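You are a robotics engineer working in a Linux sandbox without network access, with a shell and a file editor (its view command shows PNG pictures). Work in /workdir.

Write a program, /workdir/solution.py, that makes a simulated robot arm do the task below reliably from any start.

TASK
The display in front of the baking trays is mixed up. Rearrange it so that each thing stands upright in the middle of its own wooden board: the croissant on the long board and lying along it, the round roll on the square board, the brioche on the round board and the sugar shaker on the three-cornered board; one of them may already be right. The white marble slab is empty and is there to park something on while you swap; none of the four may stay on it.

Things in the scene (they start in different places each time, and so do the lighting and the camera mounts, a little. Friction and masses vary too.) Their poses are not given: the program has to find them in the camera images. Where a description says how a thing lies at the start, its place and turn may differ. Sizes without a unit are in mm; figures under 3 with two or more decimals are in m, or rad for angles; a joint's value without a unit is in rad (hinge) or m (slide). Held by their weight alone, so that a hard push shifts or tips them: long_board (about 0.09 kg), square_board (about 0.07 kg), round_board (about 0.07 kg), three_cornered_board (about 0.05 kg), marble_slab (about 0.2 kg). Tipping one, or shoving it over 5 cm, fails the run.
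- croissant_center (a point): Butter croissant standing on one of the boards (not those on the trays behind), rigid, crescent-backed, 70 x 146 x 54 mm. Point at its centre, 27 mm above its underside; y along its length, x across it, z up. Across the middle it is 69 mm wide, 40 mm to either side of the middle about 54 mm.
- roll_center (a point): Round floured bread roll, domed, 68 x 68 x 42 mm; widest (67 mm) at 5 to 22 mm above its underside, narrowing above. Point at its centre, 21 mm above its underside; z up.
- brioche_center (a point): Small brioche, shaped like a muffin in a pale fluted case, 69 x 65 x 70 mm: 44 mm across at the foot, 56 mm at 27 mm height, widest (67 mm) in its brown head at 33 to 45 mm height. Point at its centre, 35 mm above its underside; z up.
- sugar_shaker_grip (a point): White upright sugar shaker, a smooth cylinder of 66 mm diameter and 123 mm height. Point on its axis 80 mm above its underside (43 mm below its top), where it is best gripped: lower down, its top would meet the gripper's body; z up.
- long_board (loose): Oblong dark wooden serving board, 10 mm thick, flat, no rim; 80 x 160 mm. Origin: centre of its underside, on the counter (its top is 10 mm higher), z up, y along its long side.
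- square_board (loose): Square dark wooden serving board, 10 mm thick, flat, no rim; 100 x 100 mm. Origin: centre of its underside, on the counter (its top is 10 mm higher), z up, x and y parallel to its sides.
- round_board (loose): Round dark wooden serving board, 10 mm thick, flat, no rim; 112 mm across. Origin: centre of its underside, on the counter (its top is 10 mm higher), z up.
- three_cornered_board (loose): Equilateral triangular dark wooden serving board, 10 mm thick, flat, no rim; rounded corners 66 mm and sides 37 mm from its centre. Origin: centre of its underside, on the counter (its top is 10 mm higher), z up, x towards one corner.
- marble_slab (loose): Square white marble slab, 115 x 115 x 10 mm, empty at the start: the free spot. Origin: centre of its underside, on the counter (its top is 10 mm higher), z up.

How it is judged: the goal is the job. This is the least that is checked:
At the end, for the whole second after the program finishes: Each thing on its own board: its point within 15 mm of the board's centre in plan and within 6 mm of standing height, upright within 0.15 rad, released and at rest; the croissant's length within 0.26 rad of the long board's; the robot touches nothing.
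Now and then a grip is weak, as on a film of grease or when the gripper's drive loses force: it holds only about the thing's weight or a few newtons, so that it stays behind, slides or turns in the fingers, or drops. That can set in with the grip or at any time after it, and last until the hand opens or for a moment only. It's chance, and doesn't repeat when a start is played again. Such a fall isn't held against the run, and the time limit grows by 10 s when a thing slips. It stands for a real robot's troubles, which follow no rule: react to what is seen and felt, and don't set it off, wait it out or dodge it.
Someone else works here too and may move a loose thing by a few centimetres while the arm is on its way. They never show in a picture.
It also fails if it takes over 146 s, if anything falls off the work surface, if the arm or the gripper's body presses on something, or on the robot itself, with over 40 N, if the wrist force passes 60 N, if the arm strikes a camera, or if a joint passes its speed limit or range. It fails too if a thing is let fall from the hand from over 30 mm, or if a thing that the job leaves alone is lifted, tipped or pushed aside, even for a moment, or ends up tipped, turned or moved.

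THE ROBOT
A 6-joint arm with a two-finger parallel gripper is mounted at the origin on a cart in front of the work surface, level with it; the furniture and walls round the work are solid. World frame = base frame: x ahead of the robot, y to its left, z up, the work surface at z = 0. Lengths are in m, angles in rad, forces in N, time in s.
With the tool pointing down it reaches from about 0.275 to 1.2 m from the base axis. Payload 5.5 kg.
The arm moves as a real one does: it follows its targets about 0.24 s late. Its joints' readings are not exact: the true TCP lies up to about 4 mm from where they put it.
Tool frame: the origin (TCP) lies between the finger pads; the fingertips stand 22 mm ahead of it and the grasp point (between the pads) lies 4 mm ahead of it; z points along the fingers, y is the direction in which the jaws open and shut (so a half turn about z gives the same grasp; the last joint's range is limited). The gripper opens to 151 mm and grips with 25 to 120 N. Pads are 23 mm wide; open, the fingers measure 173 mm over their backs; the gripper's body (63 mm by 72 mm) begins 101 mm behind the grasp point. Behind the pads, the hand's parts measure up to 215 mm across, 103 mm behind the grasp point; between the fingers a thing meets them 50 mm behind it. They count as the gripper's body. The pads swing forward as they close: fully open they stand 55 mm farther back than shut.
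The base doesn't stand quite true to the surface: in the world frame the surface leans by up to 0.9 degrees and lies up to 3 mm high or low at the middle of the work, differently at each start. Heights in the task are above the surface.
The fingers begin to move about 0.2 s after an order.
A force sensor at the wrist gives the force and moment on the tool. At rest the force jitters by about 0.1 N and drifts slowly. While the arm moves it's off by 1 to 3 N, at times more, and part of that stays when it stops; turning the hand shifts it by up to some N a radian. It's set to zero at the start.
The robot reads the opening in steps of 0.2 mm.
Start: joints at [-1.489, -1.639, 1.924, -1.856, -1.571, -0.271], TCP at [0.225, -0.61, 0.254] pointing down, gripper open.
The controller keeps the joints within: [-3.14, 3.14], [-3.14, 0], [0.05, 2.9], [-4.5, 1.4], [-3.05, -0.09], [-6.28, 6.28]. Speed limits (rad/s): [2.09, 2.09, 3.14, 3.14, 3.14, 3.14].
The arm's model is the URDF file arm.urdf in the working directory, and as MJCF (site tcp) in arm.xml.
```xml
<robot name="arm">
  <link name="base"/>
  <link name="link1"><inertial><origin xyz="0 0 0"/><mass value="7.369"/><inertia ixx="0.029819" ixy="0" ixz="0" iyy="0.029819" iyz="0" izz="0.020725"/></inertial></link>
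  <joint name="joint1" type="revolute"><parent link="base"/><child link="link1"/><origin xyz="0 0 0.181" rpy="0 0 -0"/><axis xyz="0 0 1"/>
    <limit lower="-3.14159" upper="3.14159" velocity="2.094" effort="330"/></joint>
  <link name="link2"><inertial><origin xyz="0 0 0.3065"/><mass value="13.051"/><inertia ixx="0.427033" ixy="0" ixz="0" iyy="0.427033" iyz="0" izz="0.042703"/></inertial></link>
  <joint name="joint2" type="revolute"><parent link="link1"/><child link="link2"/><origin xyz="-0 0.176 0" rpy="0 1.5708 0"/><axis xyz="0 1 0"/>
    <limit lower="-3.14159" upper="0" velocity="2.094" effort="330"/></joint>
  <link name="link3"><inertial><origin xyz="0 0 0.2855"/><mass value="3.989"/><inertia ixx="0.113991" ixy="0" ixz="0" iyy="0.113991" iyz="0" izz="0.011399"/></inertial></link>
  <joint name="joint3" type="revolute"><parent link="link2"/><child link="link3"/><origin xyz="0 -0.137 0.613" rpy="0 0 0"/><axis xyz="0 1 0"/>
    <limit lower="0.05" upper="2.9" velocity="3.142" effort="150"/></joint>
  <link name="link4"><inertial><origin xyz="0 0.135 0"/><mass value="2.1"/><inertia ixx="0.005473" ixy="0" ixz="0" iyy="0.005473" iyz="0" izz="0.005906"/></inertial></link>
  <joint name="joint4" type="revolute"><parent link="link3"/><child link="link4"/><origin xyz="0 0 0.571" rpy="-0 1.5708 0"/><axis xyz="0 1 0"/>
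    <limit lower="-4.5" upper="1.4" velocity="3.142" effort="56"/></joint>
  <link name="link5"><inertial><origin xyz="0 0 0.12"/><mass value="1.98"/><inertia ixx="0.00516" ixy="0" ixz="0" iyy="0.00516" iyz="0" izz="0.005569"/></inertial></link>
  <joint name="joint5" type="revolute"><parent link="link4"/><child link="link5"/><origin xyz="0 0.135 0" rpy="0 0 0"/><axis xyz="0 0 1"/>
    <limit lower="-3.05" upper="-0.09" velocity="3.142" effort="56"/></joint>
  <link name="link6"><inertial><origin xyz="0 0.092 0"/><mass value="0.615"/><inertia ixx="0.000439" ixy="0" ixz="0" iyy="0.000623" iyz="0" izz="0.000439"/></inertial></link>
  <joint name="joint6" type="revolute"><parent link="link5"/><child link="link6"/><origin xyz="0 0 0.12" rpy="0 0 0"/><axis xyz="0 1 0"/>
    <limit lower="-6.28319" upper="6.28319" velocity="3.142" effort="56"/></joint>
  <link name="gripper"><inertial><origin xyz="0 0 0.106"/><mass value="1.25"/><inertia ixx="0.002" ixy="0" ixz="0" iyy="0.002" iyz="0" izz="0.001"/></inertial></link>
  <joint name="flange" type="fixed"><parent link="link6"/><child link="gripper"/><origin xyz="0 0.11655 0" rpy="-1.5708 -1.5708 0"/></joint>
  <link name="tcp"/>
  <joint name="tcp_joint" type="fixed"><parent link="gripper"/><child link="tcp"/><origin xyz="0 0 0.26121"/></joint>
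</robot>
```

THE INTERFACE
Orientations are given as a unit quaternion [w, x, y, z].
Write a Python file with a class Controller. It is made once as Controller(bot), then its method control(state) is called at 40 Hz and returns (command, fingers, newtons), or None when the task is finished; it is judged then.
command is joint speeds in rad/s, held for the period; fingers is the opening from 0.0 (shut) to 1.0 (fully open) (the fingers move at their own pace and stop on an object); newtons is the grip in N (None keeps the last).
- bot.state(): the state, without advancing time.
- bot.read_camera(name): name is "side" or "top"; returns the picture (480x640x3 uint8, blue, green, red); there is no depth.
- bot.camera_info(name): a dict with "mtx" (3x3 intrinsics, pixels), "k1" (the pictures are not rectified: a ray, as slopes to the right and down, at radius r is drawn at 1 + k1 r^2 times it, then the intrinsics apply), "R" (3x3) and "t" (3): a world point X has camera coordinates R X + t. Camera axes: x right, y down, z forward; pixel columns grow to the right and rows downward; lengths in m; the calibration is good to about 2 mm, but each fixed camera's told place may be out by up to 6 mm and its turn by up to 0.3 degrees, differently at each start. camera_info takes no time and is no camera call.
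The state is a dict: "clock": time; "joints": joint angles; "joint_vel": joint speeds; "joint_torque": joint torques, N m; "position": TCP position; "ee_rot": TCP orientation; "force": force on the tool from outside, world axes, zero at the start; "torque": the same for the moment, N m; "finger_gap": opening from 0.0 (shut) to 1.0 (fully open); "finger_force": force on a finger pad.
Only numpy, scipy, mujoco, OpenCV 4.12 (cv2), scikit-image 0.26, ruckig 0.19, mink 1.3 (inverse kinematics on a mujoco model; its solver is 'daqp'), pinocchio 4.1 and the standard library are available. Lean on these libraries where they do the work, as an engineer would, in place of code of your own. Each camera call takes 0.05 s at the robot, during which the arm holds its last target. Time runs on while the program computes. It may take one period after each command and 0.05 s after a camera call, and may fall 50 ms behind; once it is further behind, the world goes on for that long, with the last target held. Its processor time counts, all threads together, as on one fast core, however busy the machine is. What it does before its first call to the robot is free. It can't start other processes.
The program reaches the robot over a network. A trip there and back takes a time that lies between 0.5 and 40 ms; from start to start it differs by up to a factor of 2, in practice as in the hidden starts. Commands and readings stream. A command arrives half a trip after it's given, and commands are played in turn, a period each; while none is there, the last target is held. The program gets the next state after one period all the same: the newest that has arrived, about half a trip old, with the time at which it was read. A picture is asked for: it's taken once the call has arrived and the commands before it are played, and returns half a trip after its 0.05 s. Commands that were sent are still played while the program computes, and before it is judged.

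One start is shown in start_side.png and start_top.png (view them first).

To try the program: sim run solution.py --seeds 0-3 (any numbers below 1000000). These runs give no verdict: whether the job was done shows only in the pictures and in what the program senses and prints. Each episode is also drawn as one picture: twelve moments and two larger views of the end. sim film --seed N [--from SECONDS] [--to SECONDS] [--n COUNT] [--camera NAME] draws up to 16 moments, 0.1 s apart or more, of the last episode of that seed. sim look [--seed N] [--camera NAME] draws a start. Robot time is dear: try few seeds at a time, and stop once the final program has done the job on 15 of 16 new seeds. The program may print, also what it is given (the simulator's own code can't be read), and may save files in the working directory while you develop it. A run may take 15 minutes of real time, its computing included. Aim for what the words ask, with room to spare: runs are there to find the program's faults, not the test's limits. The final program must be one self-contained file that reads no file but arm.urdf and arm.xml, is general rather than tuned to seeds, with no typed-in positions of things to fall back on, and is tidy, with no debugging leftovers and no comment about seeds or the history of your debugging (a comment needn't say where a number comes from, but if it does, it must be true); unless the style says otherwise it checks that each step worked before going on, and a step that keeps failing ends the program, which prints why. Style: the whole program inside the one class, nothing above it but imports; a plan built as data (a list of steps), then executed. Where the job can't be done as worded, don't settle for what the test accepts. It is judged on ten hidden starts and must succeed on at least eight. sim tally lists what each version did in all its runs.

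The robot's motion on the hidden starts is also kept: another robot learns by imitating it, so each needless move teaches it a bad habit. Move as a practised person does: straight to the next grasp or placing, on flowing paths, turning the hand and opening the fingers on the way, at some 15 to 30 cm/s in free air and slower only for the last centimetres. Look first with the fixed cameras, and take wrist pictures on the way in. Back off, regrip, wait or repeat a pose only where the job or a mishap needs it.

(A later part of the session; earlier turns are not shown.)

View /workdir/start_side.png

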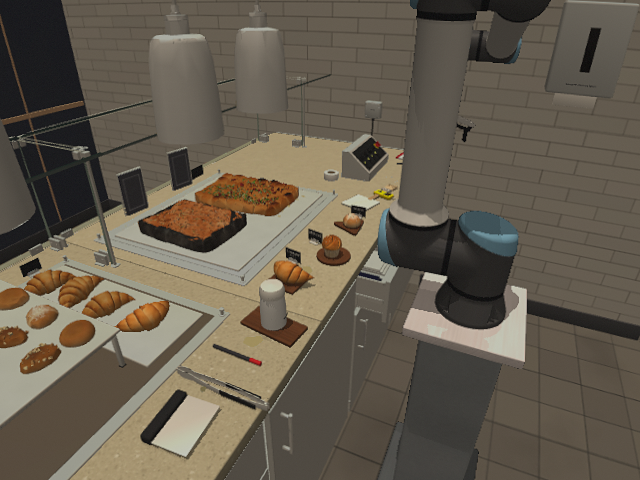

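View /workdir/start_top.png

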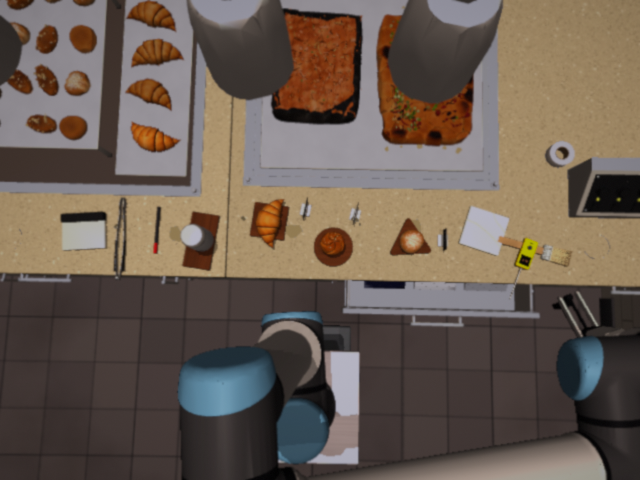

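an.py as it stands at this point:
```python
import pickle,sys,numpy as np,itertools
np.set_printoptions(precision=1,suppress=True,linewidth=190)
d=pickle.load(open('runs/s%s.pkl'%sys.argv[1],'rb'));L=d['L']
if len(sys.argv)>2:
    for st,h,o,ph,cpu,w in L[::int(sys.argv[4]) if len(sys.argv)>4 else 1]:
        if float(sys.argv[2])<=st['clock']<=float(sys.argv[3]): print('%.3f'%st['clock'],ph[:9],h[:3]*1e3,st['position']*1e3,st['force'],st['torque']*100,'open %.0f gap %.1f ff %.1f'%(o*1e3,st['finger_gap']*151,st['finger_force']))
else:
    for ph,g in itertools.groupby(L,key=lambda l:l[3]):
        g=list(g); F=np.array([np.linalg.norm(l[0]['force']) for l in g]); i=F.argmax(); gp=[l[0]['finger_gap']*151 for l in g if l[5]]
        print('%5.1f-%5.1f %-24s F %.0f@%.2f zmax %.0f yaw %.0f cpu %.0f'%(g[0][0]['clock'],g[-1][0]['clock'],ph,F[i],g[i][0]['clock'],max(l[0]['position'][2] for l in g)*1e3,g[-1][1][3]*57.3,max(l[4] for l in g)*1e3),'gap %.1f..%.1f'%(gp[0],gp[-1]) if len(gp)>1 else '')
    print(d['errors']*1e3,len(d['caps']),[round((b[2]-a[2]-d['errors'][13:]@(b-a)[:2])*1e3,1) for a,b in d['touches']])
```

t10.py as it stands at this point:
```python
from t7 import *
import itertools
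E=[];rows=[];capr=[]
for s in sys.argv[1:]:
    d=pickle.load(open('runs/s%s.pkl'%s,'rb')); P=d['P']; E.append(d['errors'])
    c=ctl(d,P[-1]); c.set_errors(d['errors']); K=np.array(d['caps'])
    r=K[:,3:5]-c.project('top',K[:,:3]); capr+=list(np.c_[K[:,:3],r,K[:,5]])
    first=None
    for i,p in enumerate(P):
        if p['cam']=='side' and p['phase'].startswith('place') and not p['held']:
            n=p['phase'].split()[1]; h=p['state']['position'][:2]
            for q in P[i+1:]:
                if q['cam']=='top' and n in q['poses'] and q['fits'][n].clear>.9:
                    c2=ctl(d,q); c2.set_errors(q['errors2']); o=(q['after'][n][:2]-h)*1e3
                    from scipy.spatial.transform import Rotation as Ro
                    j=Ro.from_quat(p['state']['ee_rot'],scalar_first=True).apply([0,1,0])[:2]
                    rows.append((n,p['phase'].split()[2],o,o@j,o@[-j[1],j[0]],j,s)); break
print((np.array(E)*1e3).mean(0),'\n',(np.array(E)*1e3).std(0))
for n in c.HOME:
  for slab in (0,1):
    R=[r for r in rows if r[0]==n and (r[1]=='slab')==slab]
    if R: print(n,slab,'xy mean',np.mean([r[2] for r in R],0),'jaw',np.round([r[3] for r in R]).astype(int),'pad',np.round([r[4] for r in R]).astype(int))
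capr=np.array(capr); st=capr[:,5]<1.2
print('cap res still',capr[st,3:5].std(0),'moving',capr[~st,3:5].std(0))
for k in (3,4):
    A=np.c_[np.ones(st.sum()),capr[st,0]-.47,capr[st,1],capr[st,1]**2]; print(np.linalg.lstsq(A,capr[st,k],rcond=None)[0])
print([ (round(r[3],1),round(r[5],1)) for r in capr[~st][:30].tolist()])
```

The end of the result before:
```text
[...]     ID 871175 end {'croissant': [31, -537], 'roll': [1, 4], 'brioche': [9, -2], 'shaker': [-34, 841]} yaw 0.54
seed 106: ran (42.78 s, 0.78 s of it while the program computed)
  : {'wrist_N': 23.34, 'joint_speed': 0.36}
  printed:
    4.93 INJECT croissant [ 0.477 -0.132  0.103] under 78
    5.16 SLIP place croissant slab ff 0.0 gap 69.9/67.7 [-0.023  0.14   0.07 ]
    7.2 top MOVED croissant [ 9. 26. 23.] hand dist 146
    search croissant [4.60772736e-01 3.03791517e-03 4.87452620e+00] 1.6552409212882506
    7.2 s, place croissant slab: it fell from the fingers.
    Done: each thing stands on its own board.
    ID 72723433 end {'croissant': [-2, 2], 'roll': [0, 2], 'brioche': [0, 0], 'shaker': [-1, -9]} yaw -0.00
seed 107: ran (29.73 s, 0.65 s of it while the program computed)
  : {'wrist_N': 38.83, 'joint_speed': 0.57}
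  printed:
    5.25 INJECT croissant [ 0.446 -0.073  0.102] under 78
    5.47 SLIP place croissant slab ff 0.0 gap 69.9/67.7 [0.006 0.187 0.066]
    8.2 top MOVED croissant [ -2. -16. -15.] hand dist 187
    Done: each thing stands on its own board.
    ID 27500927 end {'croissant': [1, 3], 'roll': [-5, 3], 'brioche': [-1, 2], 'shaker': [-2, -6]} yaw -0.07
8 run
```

```bash
cd /workdir; python3 an.py 105 18.7 19.9 | cut -c1-150; sim film --seed 105 --from 18.8 --to 21.5 --n 16 --camera side; python3 an.py 102 10.4 12.4 3 | cut -c1-150
```

```text
18.708 pick shak [468.2 419.2  96.2] [468.4 419.3  96.5] [-0.6 -0.8  4.1] [-7.7 14.7 -4.1] open 50 gap 61.7 ff 26.1
18.733 place sha [468.2 419.2  96.2] [468.4 419.3  96.5] [-1.1 -1.   4.7] [-13.3  36.6  -4.4] open 50 gap 61.7 ff 26.1
18.758 place sha [468.2 419.2  96.3] [468.4 419.3  96.5] [-1.3 -1.1  5.1] [-14.   36.3  -4.3] open 50 gap 61.7 ff 26.1
18.783 place sha [468.2 419.2  96.6] [468.4 419.3  96.5] [-1.5 -1.   5.2] [-12.4  38.4  -3.8] open 50 gap 61.7 ff 26.1
18.808 place sha [468.2 419.2  97.1] [468.4 419.3  96.5] [-1.5 -1.1  5.3] [-11.3  41.1  -2.3] open 50 gap 61.7 ff 26.1
18.833 place sha [468.2 419.2  98. ] [468.4 419.3  96.5] [-1.4 -1.   5. ] [-13.1  37.5  -3.9] open 50 gap 61.7 ff 26.1
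18.858 place sha [468.2 419.2  99.4] [468.4 419.3  96.5] [-1.2 -1.1  4.6] [-12.6  33.9  -3.2] open 50 gap 61.7 ff 26.1
18.883 place sha [468.2 419.2 101.2] [468.4 419.3  96.5] [-1.1 -0.4  2.2] [ 7.6 28.2 -2.7] open 50 gap 61.7 ff 26.3
18.908 place sha [468.2 419.2 103.6] [468.3 419.2  96.6] [-0.6 -0.7  0.9] [-5.2  0.4 -1.9] open 50 gap 61.7 ff 26.5
18.933 place sha [468.2 419.1 106.6] [468.2 419.2  96.6] [-0.  -0.5 -2.3] [  1.3 -11.   -0.6] open 50 gap 61.7 ff 27.1
18.958 place sha [468.2 419.  110.1] [468.1 419.1  96.8] [-0.3 -0.7 -3.3] [ 3.8 -0.4 -0.9] open 50 gap 61.7 ff 27.2
18.983 place sha [468.2 418.7 114.1] [468.  419.   97.1] [-0.5 -0.7 -3.4] [ 3.4 -0.3 -1.6] open 50 gap 61.7 ff 27.2
19.008 place sha [468.2 418.2 118.6] [467.9 419.   97.8] [-0.8 -0.5 -3.8] [ 2.6  0.  -0.8] open 50 gap 61.7 ff 27.2
19.033 place sha [468.3 417.2 123.4] [467.8 419.   98.7] [ 0.  -0.  -4.7] [ 3.7  0.8 -0.9] open 50 gap 61.7 ff 27.2
19.058 place sha [468.3 415.9 128.6] [467.8 418.9  99.9] [ 0.  -0.  -4.3] [ 3.8 -0.1 -3.1] open 50 gap 61.7 ff 27.2
19.083 place sha [468.4 413.9 133.8] [467.8 418.8 101.5] [-0.4 -0.5 -4.4] [ 4.3 -0.7 -0.6] open 50 gap 61.7 ff 27.2
19.108 place sha [468.4 411.5 139.2] [467.8 418.7 103.4] [-0.2 -0.8 -4.2] [ 3.4 -6.5 -1.4] open 50 gap 61.5 ff 27.1
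19.133 place sha [468.5 408.4 144.6] [467.8 418.5 105.8] [-0.1 -1.8 -4.7] [ 3.3 -9.7 -1.4] open 50 gap 61.3 ff 27.1
19.158 place sha [468.6 404.8 150. ] [467.9 418.2 108.5] [-1.  -1.1 -4.3] [10.  -6.6 -2. ] open 50 gap 61.0 ff 27.0
19.183 place sha [468.7 400.7 155.4] [468.  417.7 111.6] [-0.8 -1.  -2.6] [22.2  9.6 -4.5] open 50 gap 60.5 ff 26.9
19.208 place sha [468.9 396.  160.7] [468.  417.1 115.1] [-1.6 -0.4 -3.3] [22.7 36.5 -2. ] open 50 gap 60.1 ff 26.9
19.233 place sha [469.  390.7 165.8] [468.1 416.1 118.8] [-1.6  0.3 -4.4] [26.  12.2 -0.5] open 50 gap 60.1 ff 27.1
19.258 place sha [469.2 385.  170.7] [468.2 414.8 122.8] [-1.8  0.3 -4.7] [  8.5 -17.7   1.1] open 50 gap 59.8 ff 27.1
19.283 place sha [469.4 378.8 175.2] [468.3 413.1 127. ] [ 0.2  0.7 -3.1] [ 14.2 -11.4  -2. ] open 50 gap 59.8 ff 27.1
19.308 place sha [469.6 372.3 179.2] [468.5 411.1 131.4] [ 1.   0.7 -1.3] [21.3 -5.7  0.3] open 50 gap 59.4 ff 26.7
19.333 place sha [469.8 365.6 182.8] [468.7 408.6 136.1] [ 0.2  0.8 -3.6] [36.7 17.5 -3. ] open 50 gap 57.7 ff 53.5
19.358 place sha [469.9 358.7 186.1] [468.9 405.8 140.7] [-0.6 -0.1 -3.3] [56.1 29.8 -2.4] open 50 gap 56.7 ff 53.2
19.383 place sha [470.1 351.7 189.1] [469.1 402.6 145.5] [ 6.1  1.  -0.9] [  38.3 -138.5   -7.4] open 50 gap 53.4 ff 42.1
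19.408 place sha [470.1 351.7 189.1] [469.5 398.8 150.4] [-2.  -2.5 13.4] [ 67.3 144.2  -1.4] open 92 gap 51.5 ff 32.8
19.433 place sha [470.1 351.7 189.1] [469.9 394.7 155.1] [ 1.  -1.9 -0.1] [  9.9 -13.7  -3.3] open 92 gap 50.3 ff 0.0
19.458 place sha [470.1 351.7 189.1] [470.1 390.1 159.6] [-0.8 -1.5 -1.2] [13.1  1.5 -1. ] open 92 gap 50.0 ff 0.0
19.483 place sha [470.1 351.7 189.1] [470.3 385.3 163.8] [ 0.1 -1.6 -0.6] [-5.7 -1.3 -0.6] open 92 gap 50.0 ff 0.0
19.508 place sha [470.1 351.7 189.1] [470.5 380.7 167.7] [-0.6 -3.3  0.2] [-12.9  -3.2  -1.8] open 92 gap 50.0 ff 0.0
19.533 place sha [470.1 351.7 189.1] [470.7 376.5 171.1] [-0.9 -3.   0.5] [-17.6  -3.4   0.6] open 92 gap 50.0 ff 0.0
19.558 place sha [470.1 351.7 189.1] [470.8 372.7 174.1] [ 0.1 -3.7  1. ] [-18.8  -2.9  -0.7] open 92 gap 50.0 ff 0.0
19.583 place sha [470.1 351.7 189.1] [470.8 369.4 176.7] [-0.3 -2.1  0.6] [-17.6  -2.8  -0.5] open 92 gap 50.0 ff 0.0
19.608 place sha [470.1 351.7 189.1] [470.8 366.5 178.8] [ 0.6 -2.2  0.4] [-18.1  -0.8  -1.9] open 92 gap 50.0 ff 0.0
19.633 place sha [470.1 351.7 189.1] [470.8 364.1 180.6] [-0.6 -1.9  0.7] [-13.8   0.   -1.5] open 92 gap 52.6 ff 0.0
19.658 place sha [470.1 351.7 189.1] [470.7 362.  182.1] [-1.1 -1.5  0.2] [-12.    1.   -1.1] open 92 gap 56.5 ff 0.0
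19.683 place sha [470.1 351.7 189.1] [470.7 360.2 183.4] [-1.1 -1.8  0.7] [-8.8  0.8 -0.8] open 92 gap 60.3 ff 0.0
19.708 place sha [470.1 351.7 189.1] [470.6 358.8 184.4] [-0.6 -1.1  1.1] [-7.3 -1.3 -2.3] open 92 gap 64.4 ff 0.0
19.733 place sha [470.1 351.7 189.1] [470.6 357.5 185.2] [-0.5 -0.3  0.3] [-5.7 -0.1 -0.9] open 92 gap 68.4 ff 0.0
19.758 place sha [470.1 351.7 189.1] [470.5 356.5 185.9] [-0.9 -0.5  0.1] [-4.9  1.2 -0.4] open 92 gap 72.3 ff 0.0
19.783 place sha [470.1 351.7 189.1] [470.5 355.7 186.5] [-0.6 -0.3  0.1] [-2.9  1.5 -1.5] open 92 gap 76.3 ff 0.0
19.808 place sha [470.1 351.7 189.1] [470.4 355.  187. ] [-0.9 -0.   0.4] [-0.5  1.6 -1.2] open 92 gap 80.4 ff 0.0
19.833 place sha [470.  351.7 189.2] [470.4 354.4 187.4] [-0.2 -0.3  0. ] [-1.6  1.6 -0.7] open 92 gap 84.2 ff 0.0
19.858 place sha [469.7 351.7 189.4] [470.3 353.9 187.7] [-0.6 -0.5 -0.1] [ 0.2  1.8 -0.9] open 92 gap 88.3 ff 0.0
19.883 place sha [469.2 351.7 189.8] [470.3 353.5 187.9] [-0.4 -0.4 -0.2] [ 0.1 -0.5 -0. ] open 92 gap 91.2 ff 0.0
picture: /workdir/pics/part_0_105.png
10.408 place rol [458.5 197.6 114.5] [465.3 266.9 114.6] [-0.1 -0.2 -3. ] [ 4.1 -0.9  0.3] open 50 gap 62.9 ff 27.0
10.483 place rol [456.8 177.  114.5] [463.7 246.3 114.7] [-0.2  0.9  0.1] [ 4.3 -0.8 -0.3] open 50 gap 62.9 ff 27.0
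10.558 place rol [455.2 156.3 114.5] [462.1 225.7 114.8] [ 0.2  0.5 -0.7] [ 1.8 -0.5  0. ] open 50 gap 62.9 ff 27.0
10.633 place rol [453.6 135.7 114.5] [460.5 205.  114.8] [-0.2  0.   0.1] [ 3.9 -2.2 -1. ] open 50 gap 62.9 ff 26.9
10.708 place rol [452.  115.  114.5] [458.9 184.4 114.8] [ 0.2 -2.1  0.5] [2.7 2.  0.3] open 50 gap 64.1 ff 7.4
10.783 place rol [450.4  94.3 114.5] [457.3 163.8 114.8] [ 1.2 -0.1 -1.8] [ 3.7 -2.1 -0.9] open 50 gap 60.5 ff 53.9
10.858 place rol [448.8  74.4 113.2] [455.7 143.2 114.8] [ 0.5  0.1 -0.2] [ 4.6 -0.6  0.2] open 50 gap 60.5 ff 53.8
10.933 place rol [447.5  57.5 109. ] [454.1 122.6 114.7] [ 0.2 -0.7  0.7] [ 3.1 -0.8  0.3] open 50 gap 60.5 ff 53.8
11.008 place rol [446.5  45.3 102.2] [452.6 102.5 113.9] [0.5 0.2 0.8] [-6.5  0.4  0.2] open 50 gap 60.5 ff 53.8
11.133 place rol [446.   37.9  99.7] [450.1  73.1 109.4] [ 0.8 -0.7  0.6] [-25.9  -0.3  -0.2] open 50 gap 60.5 ff 53.8
11.208 place rol [445.7  35.1  99.5] [448.7  60.3 105.8] [-0.5  1.  -2. ] [-15.9   1.5  -0.4] open 50 gap 60.5 ff 53.8
11.283 place rol [445.7  34.7  96.5] [447.6  51.  103.2] [-0.1 -0.1 -1.3] [-13.6   2.2  -1.2] open 50 gap 60.5 ff 53.8
11.358 place rol [445.7  34.7  89.8] [446.9  44.4 101.4] [-0.1 -0.4 -0.5] [-12.2   0.2   0.7] open 50 gap 60.5 ff 53.8
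11.433 place rol [445.7  34.7  80.6] [446.5  40.2  99.1] [ 0.7  0.2 -0.1] [-8.7 -0.8  1.7] open 50 gap 60.5 ff 53.8
11.508 place rol [445.7  34.7  71.5] [446.3  37.8  95. ] [0.1 0.  0.2] [-4.1 -0.8  0.6] open 50 gap 60.5 ff 53.8
11.583 place rol [445.7  34.7  64.7] [446.2  36.3  89.1] [ 0.5  0.9 -0.1] [-0.5 -1.3 -1.2] open 50 gap 60.5 ff 53.8
11.658 place rol [445.7  34.7  61.4] [446.1  35.6  82. ] [ 0.6  0.2 -0.4] [ 0.2 -2.1  1.5] open 50 gap 60.5 ff 53.8
11.733 place rol [445.7  34.7  59.8] [445.9  35.2  75.1] [-0.   0.  -1.6] [ 1.6 -2.4 -0.9] open 50 gap 60.5 ff 53.8
11.808 place rol [445.7  34.7  58.2] [445.7  35.   69.4] [ 0.1 -0.2 -1.2] [ 3.1  0.3 -0.2] open 50 gap 60.5 ff 53.8
11.883 place rol [445.7  34.7  56.6] [445.7  34.9  65.3] [-0.4  1.  -1.4] [ 1.7 -0.2 -0.3] open 50 gap 60.5 ff 53.8
11.958 place rol [445.7  34.7  55.1] [445.7  34.8  62.2] [ 0.5  0.5 -1.7] [ 2.  -0.2  0.6] open 50 gap 60.5 ff 53.8
12.033 place rol [445.7  34.7  53.5] [445.7  34.8  59.8] [ 0.1  0.2 -1. ] [ 3.  -1.7  0.9] open 50 gap 60.5 ff 53.8
12.108 place rol [445.7  34.7  52. ] [445.7  34.8  57.8] [-0.1  0.2 -0.6] [ 2.9 -0.6 -0.6] open 50 gap 60.5 ff 53.8
12.183 place rol [445.7  34.7  50.4] [445.7  34.7  56. ] [ 0.2 -0.3 -0.6] [2.6 0.  0.4] open 50 gap 60.5 ff 53.8
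12.258 place rol [445.7  34.7  48.8] [445.7  34.7  54.3] [-0.   0.1 -0.7] [ 1.7 -0.8 -0.4] open 50 gap 60.5 ff 53.8
12.333 place rol [445.7  34.7  47.3] [445.7  34.7  52.6] [ 0.1 -0.2 -0.9] [ 1.8 -2.3  1.1] open 50 gap 60.5 ff 53.8
```

View /workdir/pics/part_0_105.png

```bash
cd /workdir; cat > t12.py <<'E'
import pickle,sys,numpy as np,itertools
for s in sys.argv[1:]:
    d=pickle.load(open('runs/s%s.pkl'%s,'rb')); o=s
    for w,g in itertools.groupby(d['L'],key=lambda l:(l[3],l[5])):
        if not w[1]: continue
        g=list(g); z=np.array([l[0]['position'][2] for l in g]); gp=np.array([l[0]['finger_gap']*151 for l in g])-w[1]*1e3
        i=np.argmax(z>z[0]+.002); j=np.argmax(z>z[0]+.03)
        o+=' | %s %.1f %.1f %.1f'%(w[0][6:9],gp[i],gp[j],gp.min())
    print(o)
E
python3 t12.py $(seq 3 14) 100 101 102 103 106 107; sed -i "s/q\['fits'\]\[n\].clear>.9/q['fits'][n].clear>.9/" t10.py; python3 t10.py 100 101 102 103 106 107 | cut -c1-200
```

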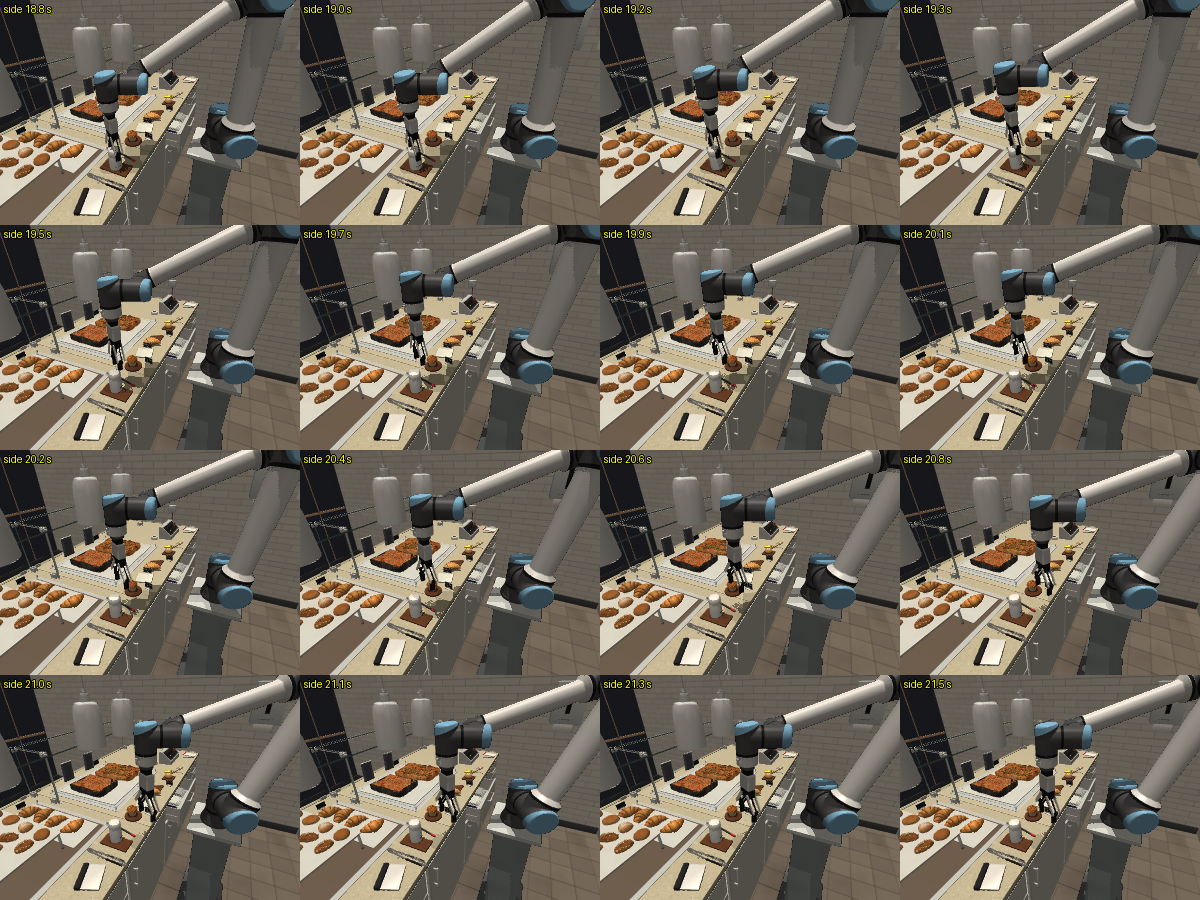

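```text
3 | rol -0.2 -0.2 -0.2 | bri -0.2 -0.2 -0.2 | sha 0.0 0.0 0.0 | cro -0.2 -0.2 -0.2 | rol 0.0 0.0 0.0
4 | cro 0.0 0.0 0.0 | rol -0.2 -0.2 -0.2 | bri -0.2 -0.2 -0.2 | sha -0.2 -0.2 -0.2 | cro 0.0 0.0 0.0
5 | rol -0.2 -0.2 -1.9 | sha -0.2 -0.2 -0.2 | cro 0.0 0.0 -1.0 | rol 0.0 0.0 0.0
6 | rol -0.2 -0.2 -0.2 | bri -0.0 -0.0 -0.0 | sha 0.0 0.0 0.0 | cro 0.0 0.0 -0.2 | cro 0.0 0.0 0.0 | rol 0.0 0.0 0.0
7 | bri -0.0 -0.0 -0.0 | sha -0.2 -0.2 -0.2 | cro 0.0 0.0 0.0 | rol -0.2 -0.2 -0.2 | bri -0.2 -0.2 -0.2
8 | cro 0.0 0.0 -0.7 | rol -0.2 -0.2 -0.2 | sha -0.0 -0.0 -0.2 | cro -0.2 -0.2 -0.2
9 | cro 0.0 0.0 0.0 | rol 0.0 0.0 0.0 | sha 0.0 0.0 0.0 | cro 0.0 0.0 0.0
10 | bri 0.0 0.0 0.0 | sha 0.0 0.0 0.0 | cro -0.2 -0.2 -0.2 | rol -0.2 -0.2 -0.2 | bri 0.0 0.0 0.0
11 | rol 0.0 0.0 0.0 | bri -0.0 -0.0 -0.0 | sha -0.2 -0.2 -0.2 | cro 0.0 0.0 0.0 | rol 0.0 0.0 0.0
12 | cro 0.0 0.0 0.0 | rol -0.2 -0.2 -0.2 | bri -0.2 -0.2 -0.2 | sha -0.0 -0.0 -0.0 | cro 0.0 0.0 -0.7
13 | cro -0.2 -0.2 -0.2 | rol 0.0 0.0 0.0 | sha -0.0 -0.0 -0.0 | cro -0.2 -0.2 -0.2
14 | rol -0.0 -0.0 -0.0 | sha 0.0 0.0 0.0 | cro 0.0 0.0 0.0 | rol 0.0 0.0 0.0
100 | cro 0.0 0.0 -11.2 | rol 0.0 0.0 0.0 | bri -0.2 -0.2 -0.2 | sha 0.0 0.0 0.0 | cro -0.2 -0.2 -0.2 | bri -0.2 -0.2 -0.2
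101 | rol -0.0 -0.0 -7.4 | sha 0.0 0.0 0.0 | cro 0.0 0.0 0.0 | rol -0.2 -0.2 -0.2
102 | cro 0.0 0.0 0.0 | rol 0.0 0.0 -2.4 | sha 0.0 0.0 0.0 | cro 0.0 0.0 0.0
103 | rol -0.2 -0.2 -11.2 | bri 0.0 0.0 0.0 | sha 0.0 0.0 0.0 | cro 0.0 0.0 0.0 | rol -0.2 -0.2 -0.2
106 | cro 0.0 0.0 -7.4 | rol -0.2 -0.2 -0.2 | bri 0.0 0.0 0.0 | sha -0.2 -0.2 -0.2 | cro -0.2 -0.2 -0.2
107 | cro -0.2 -0.2 -0.2 | rol -0.2 -0.2 -0.2 | sha 0.0 0.0 0.0 | cro 0.0 0.0 0.0
[ 0.47 -0.31  1.37  0.36  0.32  0.96  0.62  0.32  1.05 -0.87  0.84  1.22 -0.26  0.03  0.84] 
 [1.62 3.05 1.8  2.4  1.16 1.07 0.85 1.26 0.96 1.67 0.53 1.14 0.63 0.96 5.89]
croissant 0 xy mean [-1.24  0.97] jaw [-5 -2 -3  1 -3  0] pad [10  0  2  3 -2  1]
croissant 1 xy mean [ -5.89 -15.64] jaw [ 8 24] pad [-17   4]
roll 0 xy mean [-0.65 -0.66] jaw [-3  4  1  3 -2  3] pad [ 1 -2 -2 -6 -1 -5]
brioche 0 xy mean [-0.2  -0.99] jaw [-1  1  0] pad [0 2 0]
brioche 1 xy mean [-1.01 -4.58] jaw [4] pad [-2]
shaker 0 xy mean [-0.69 -2.15] jaw [ 0  2  2 -1  4  2] pad [-1  4 -5 -5  1  3]
cap res still [0.33 0.41] moving [0.83 0.35]
[-0.16 -0.63  0.63  1.67]
[ 0.37 -0.18  0.58 -3.58]
[(1.3, 1.8), (2.1, 2.1), (-2.4, 1.7), (0.6, 1.6), (2.0, 2.2), (-0.8, 2.0), (-0.3, 1.4), (1.6, 2.1), (-0.7, 2.4), (-0.3, 2.2), (-0.5, 2.0), (-0.7, 1.8), (0.1, 1.2), (-0.1, 2.3), (-0.3, 2.1), (-0.5, 2.0
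```

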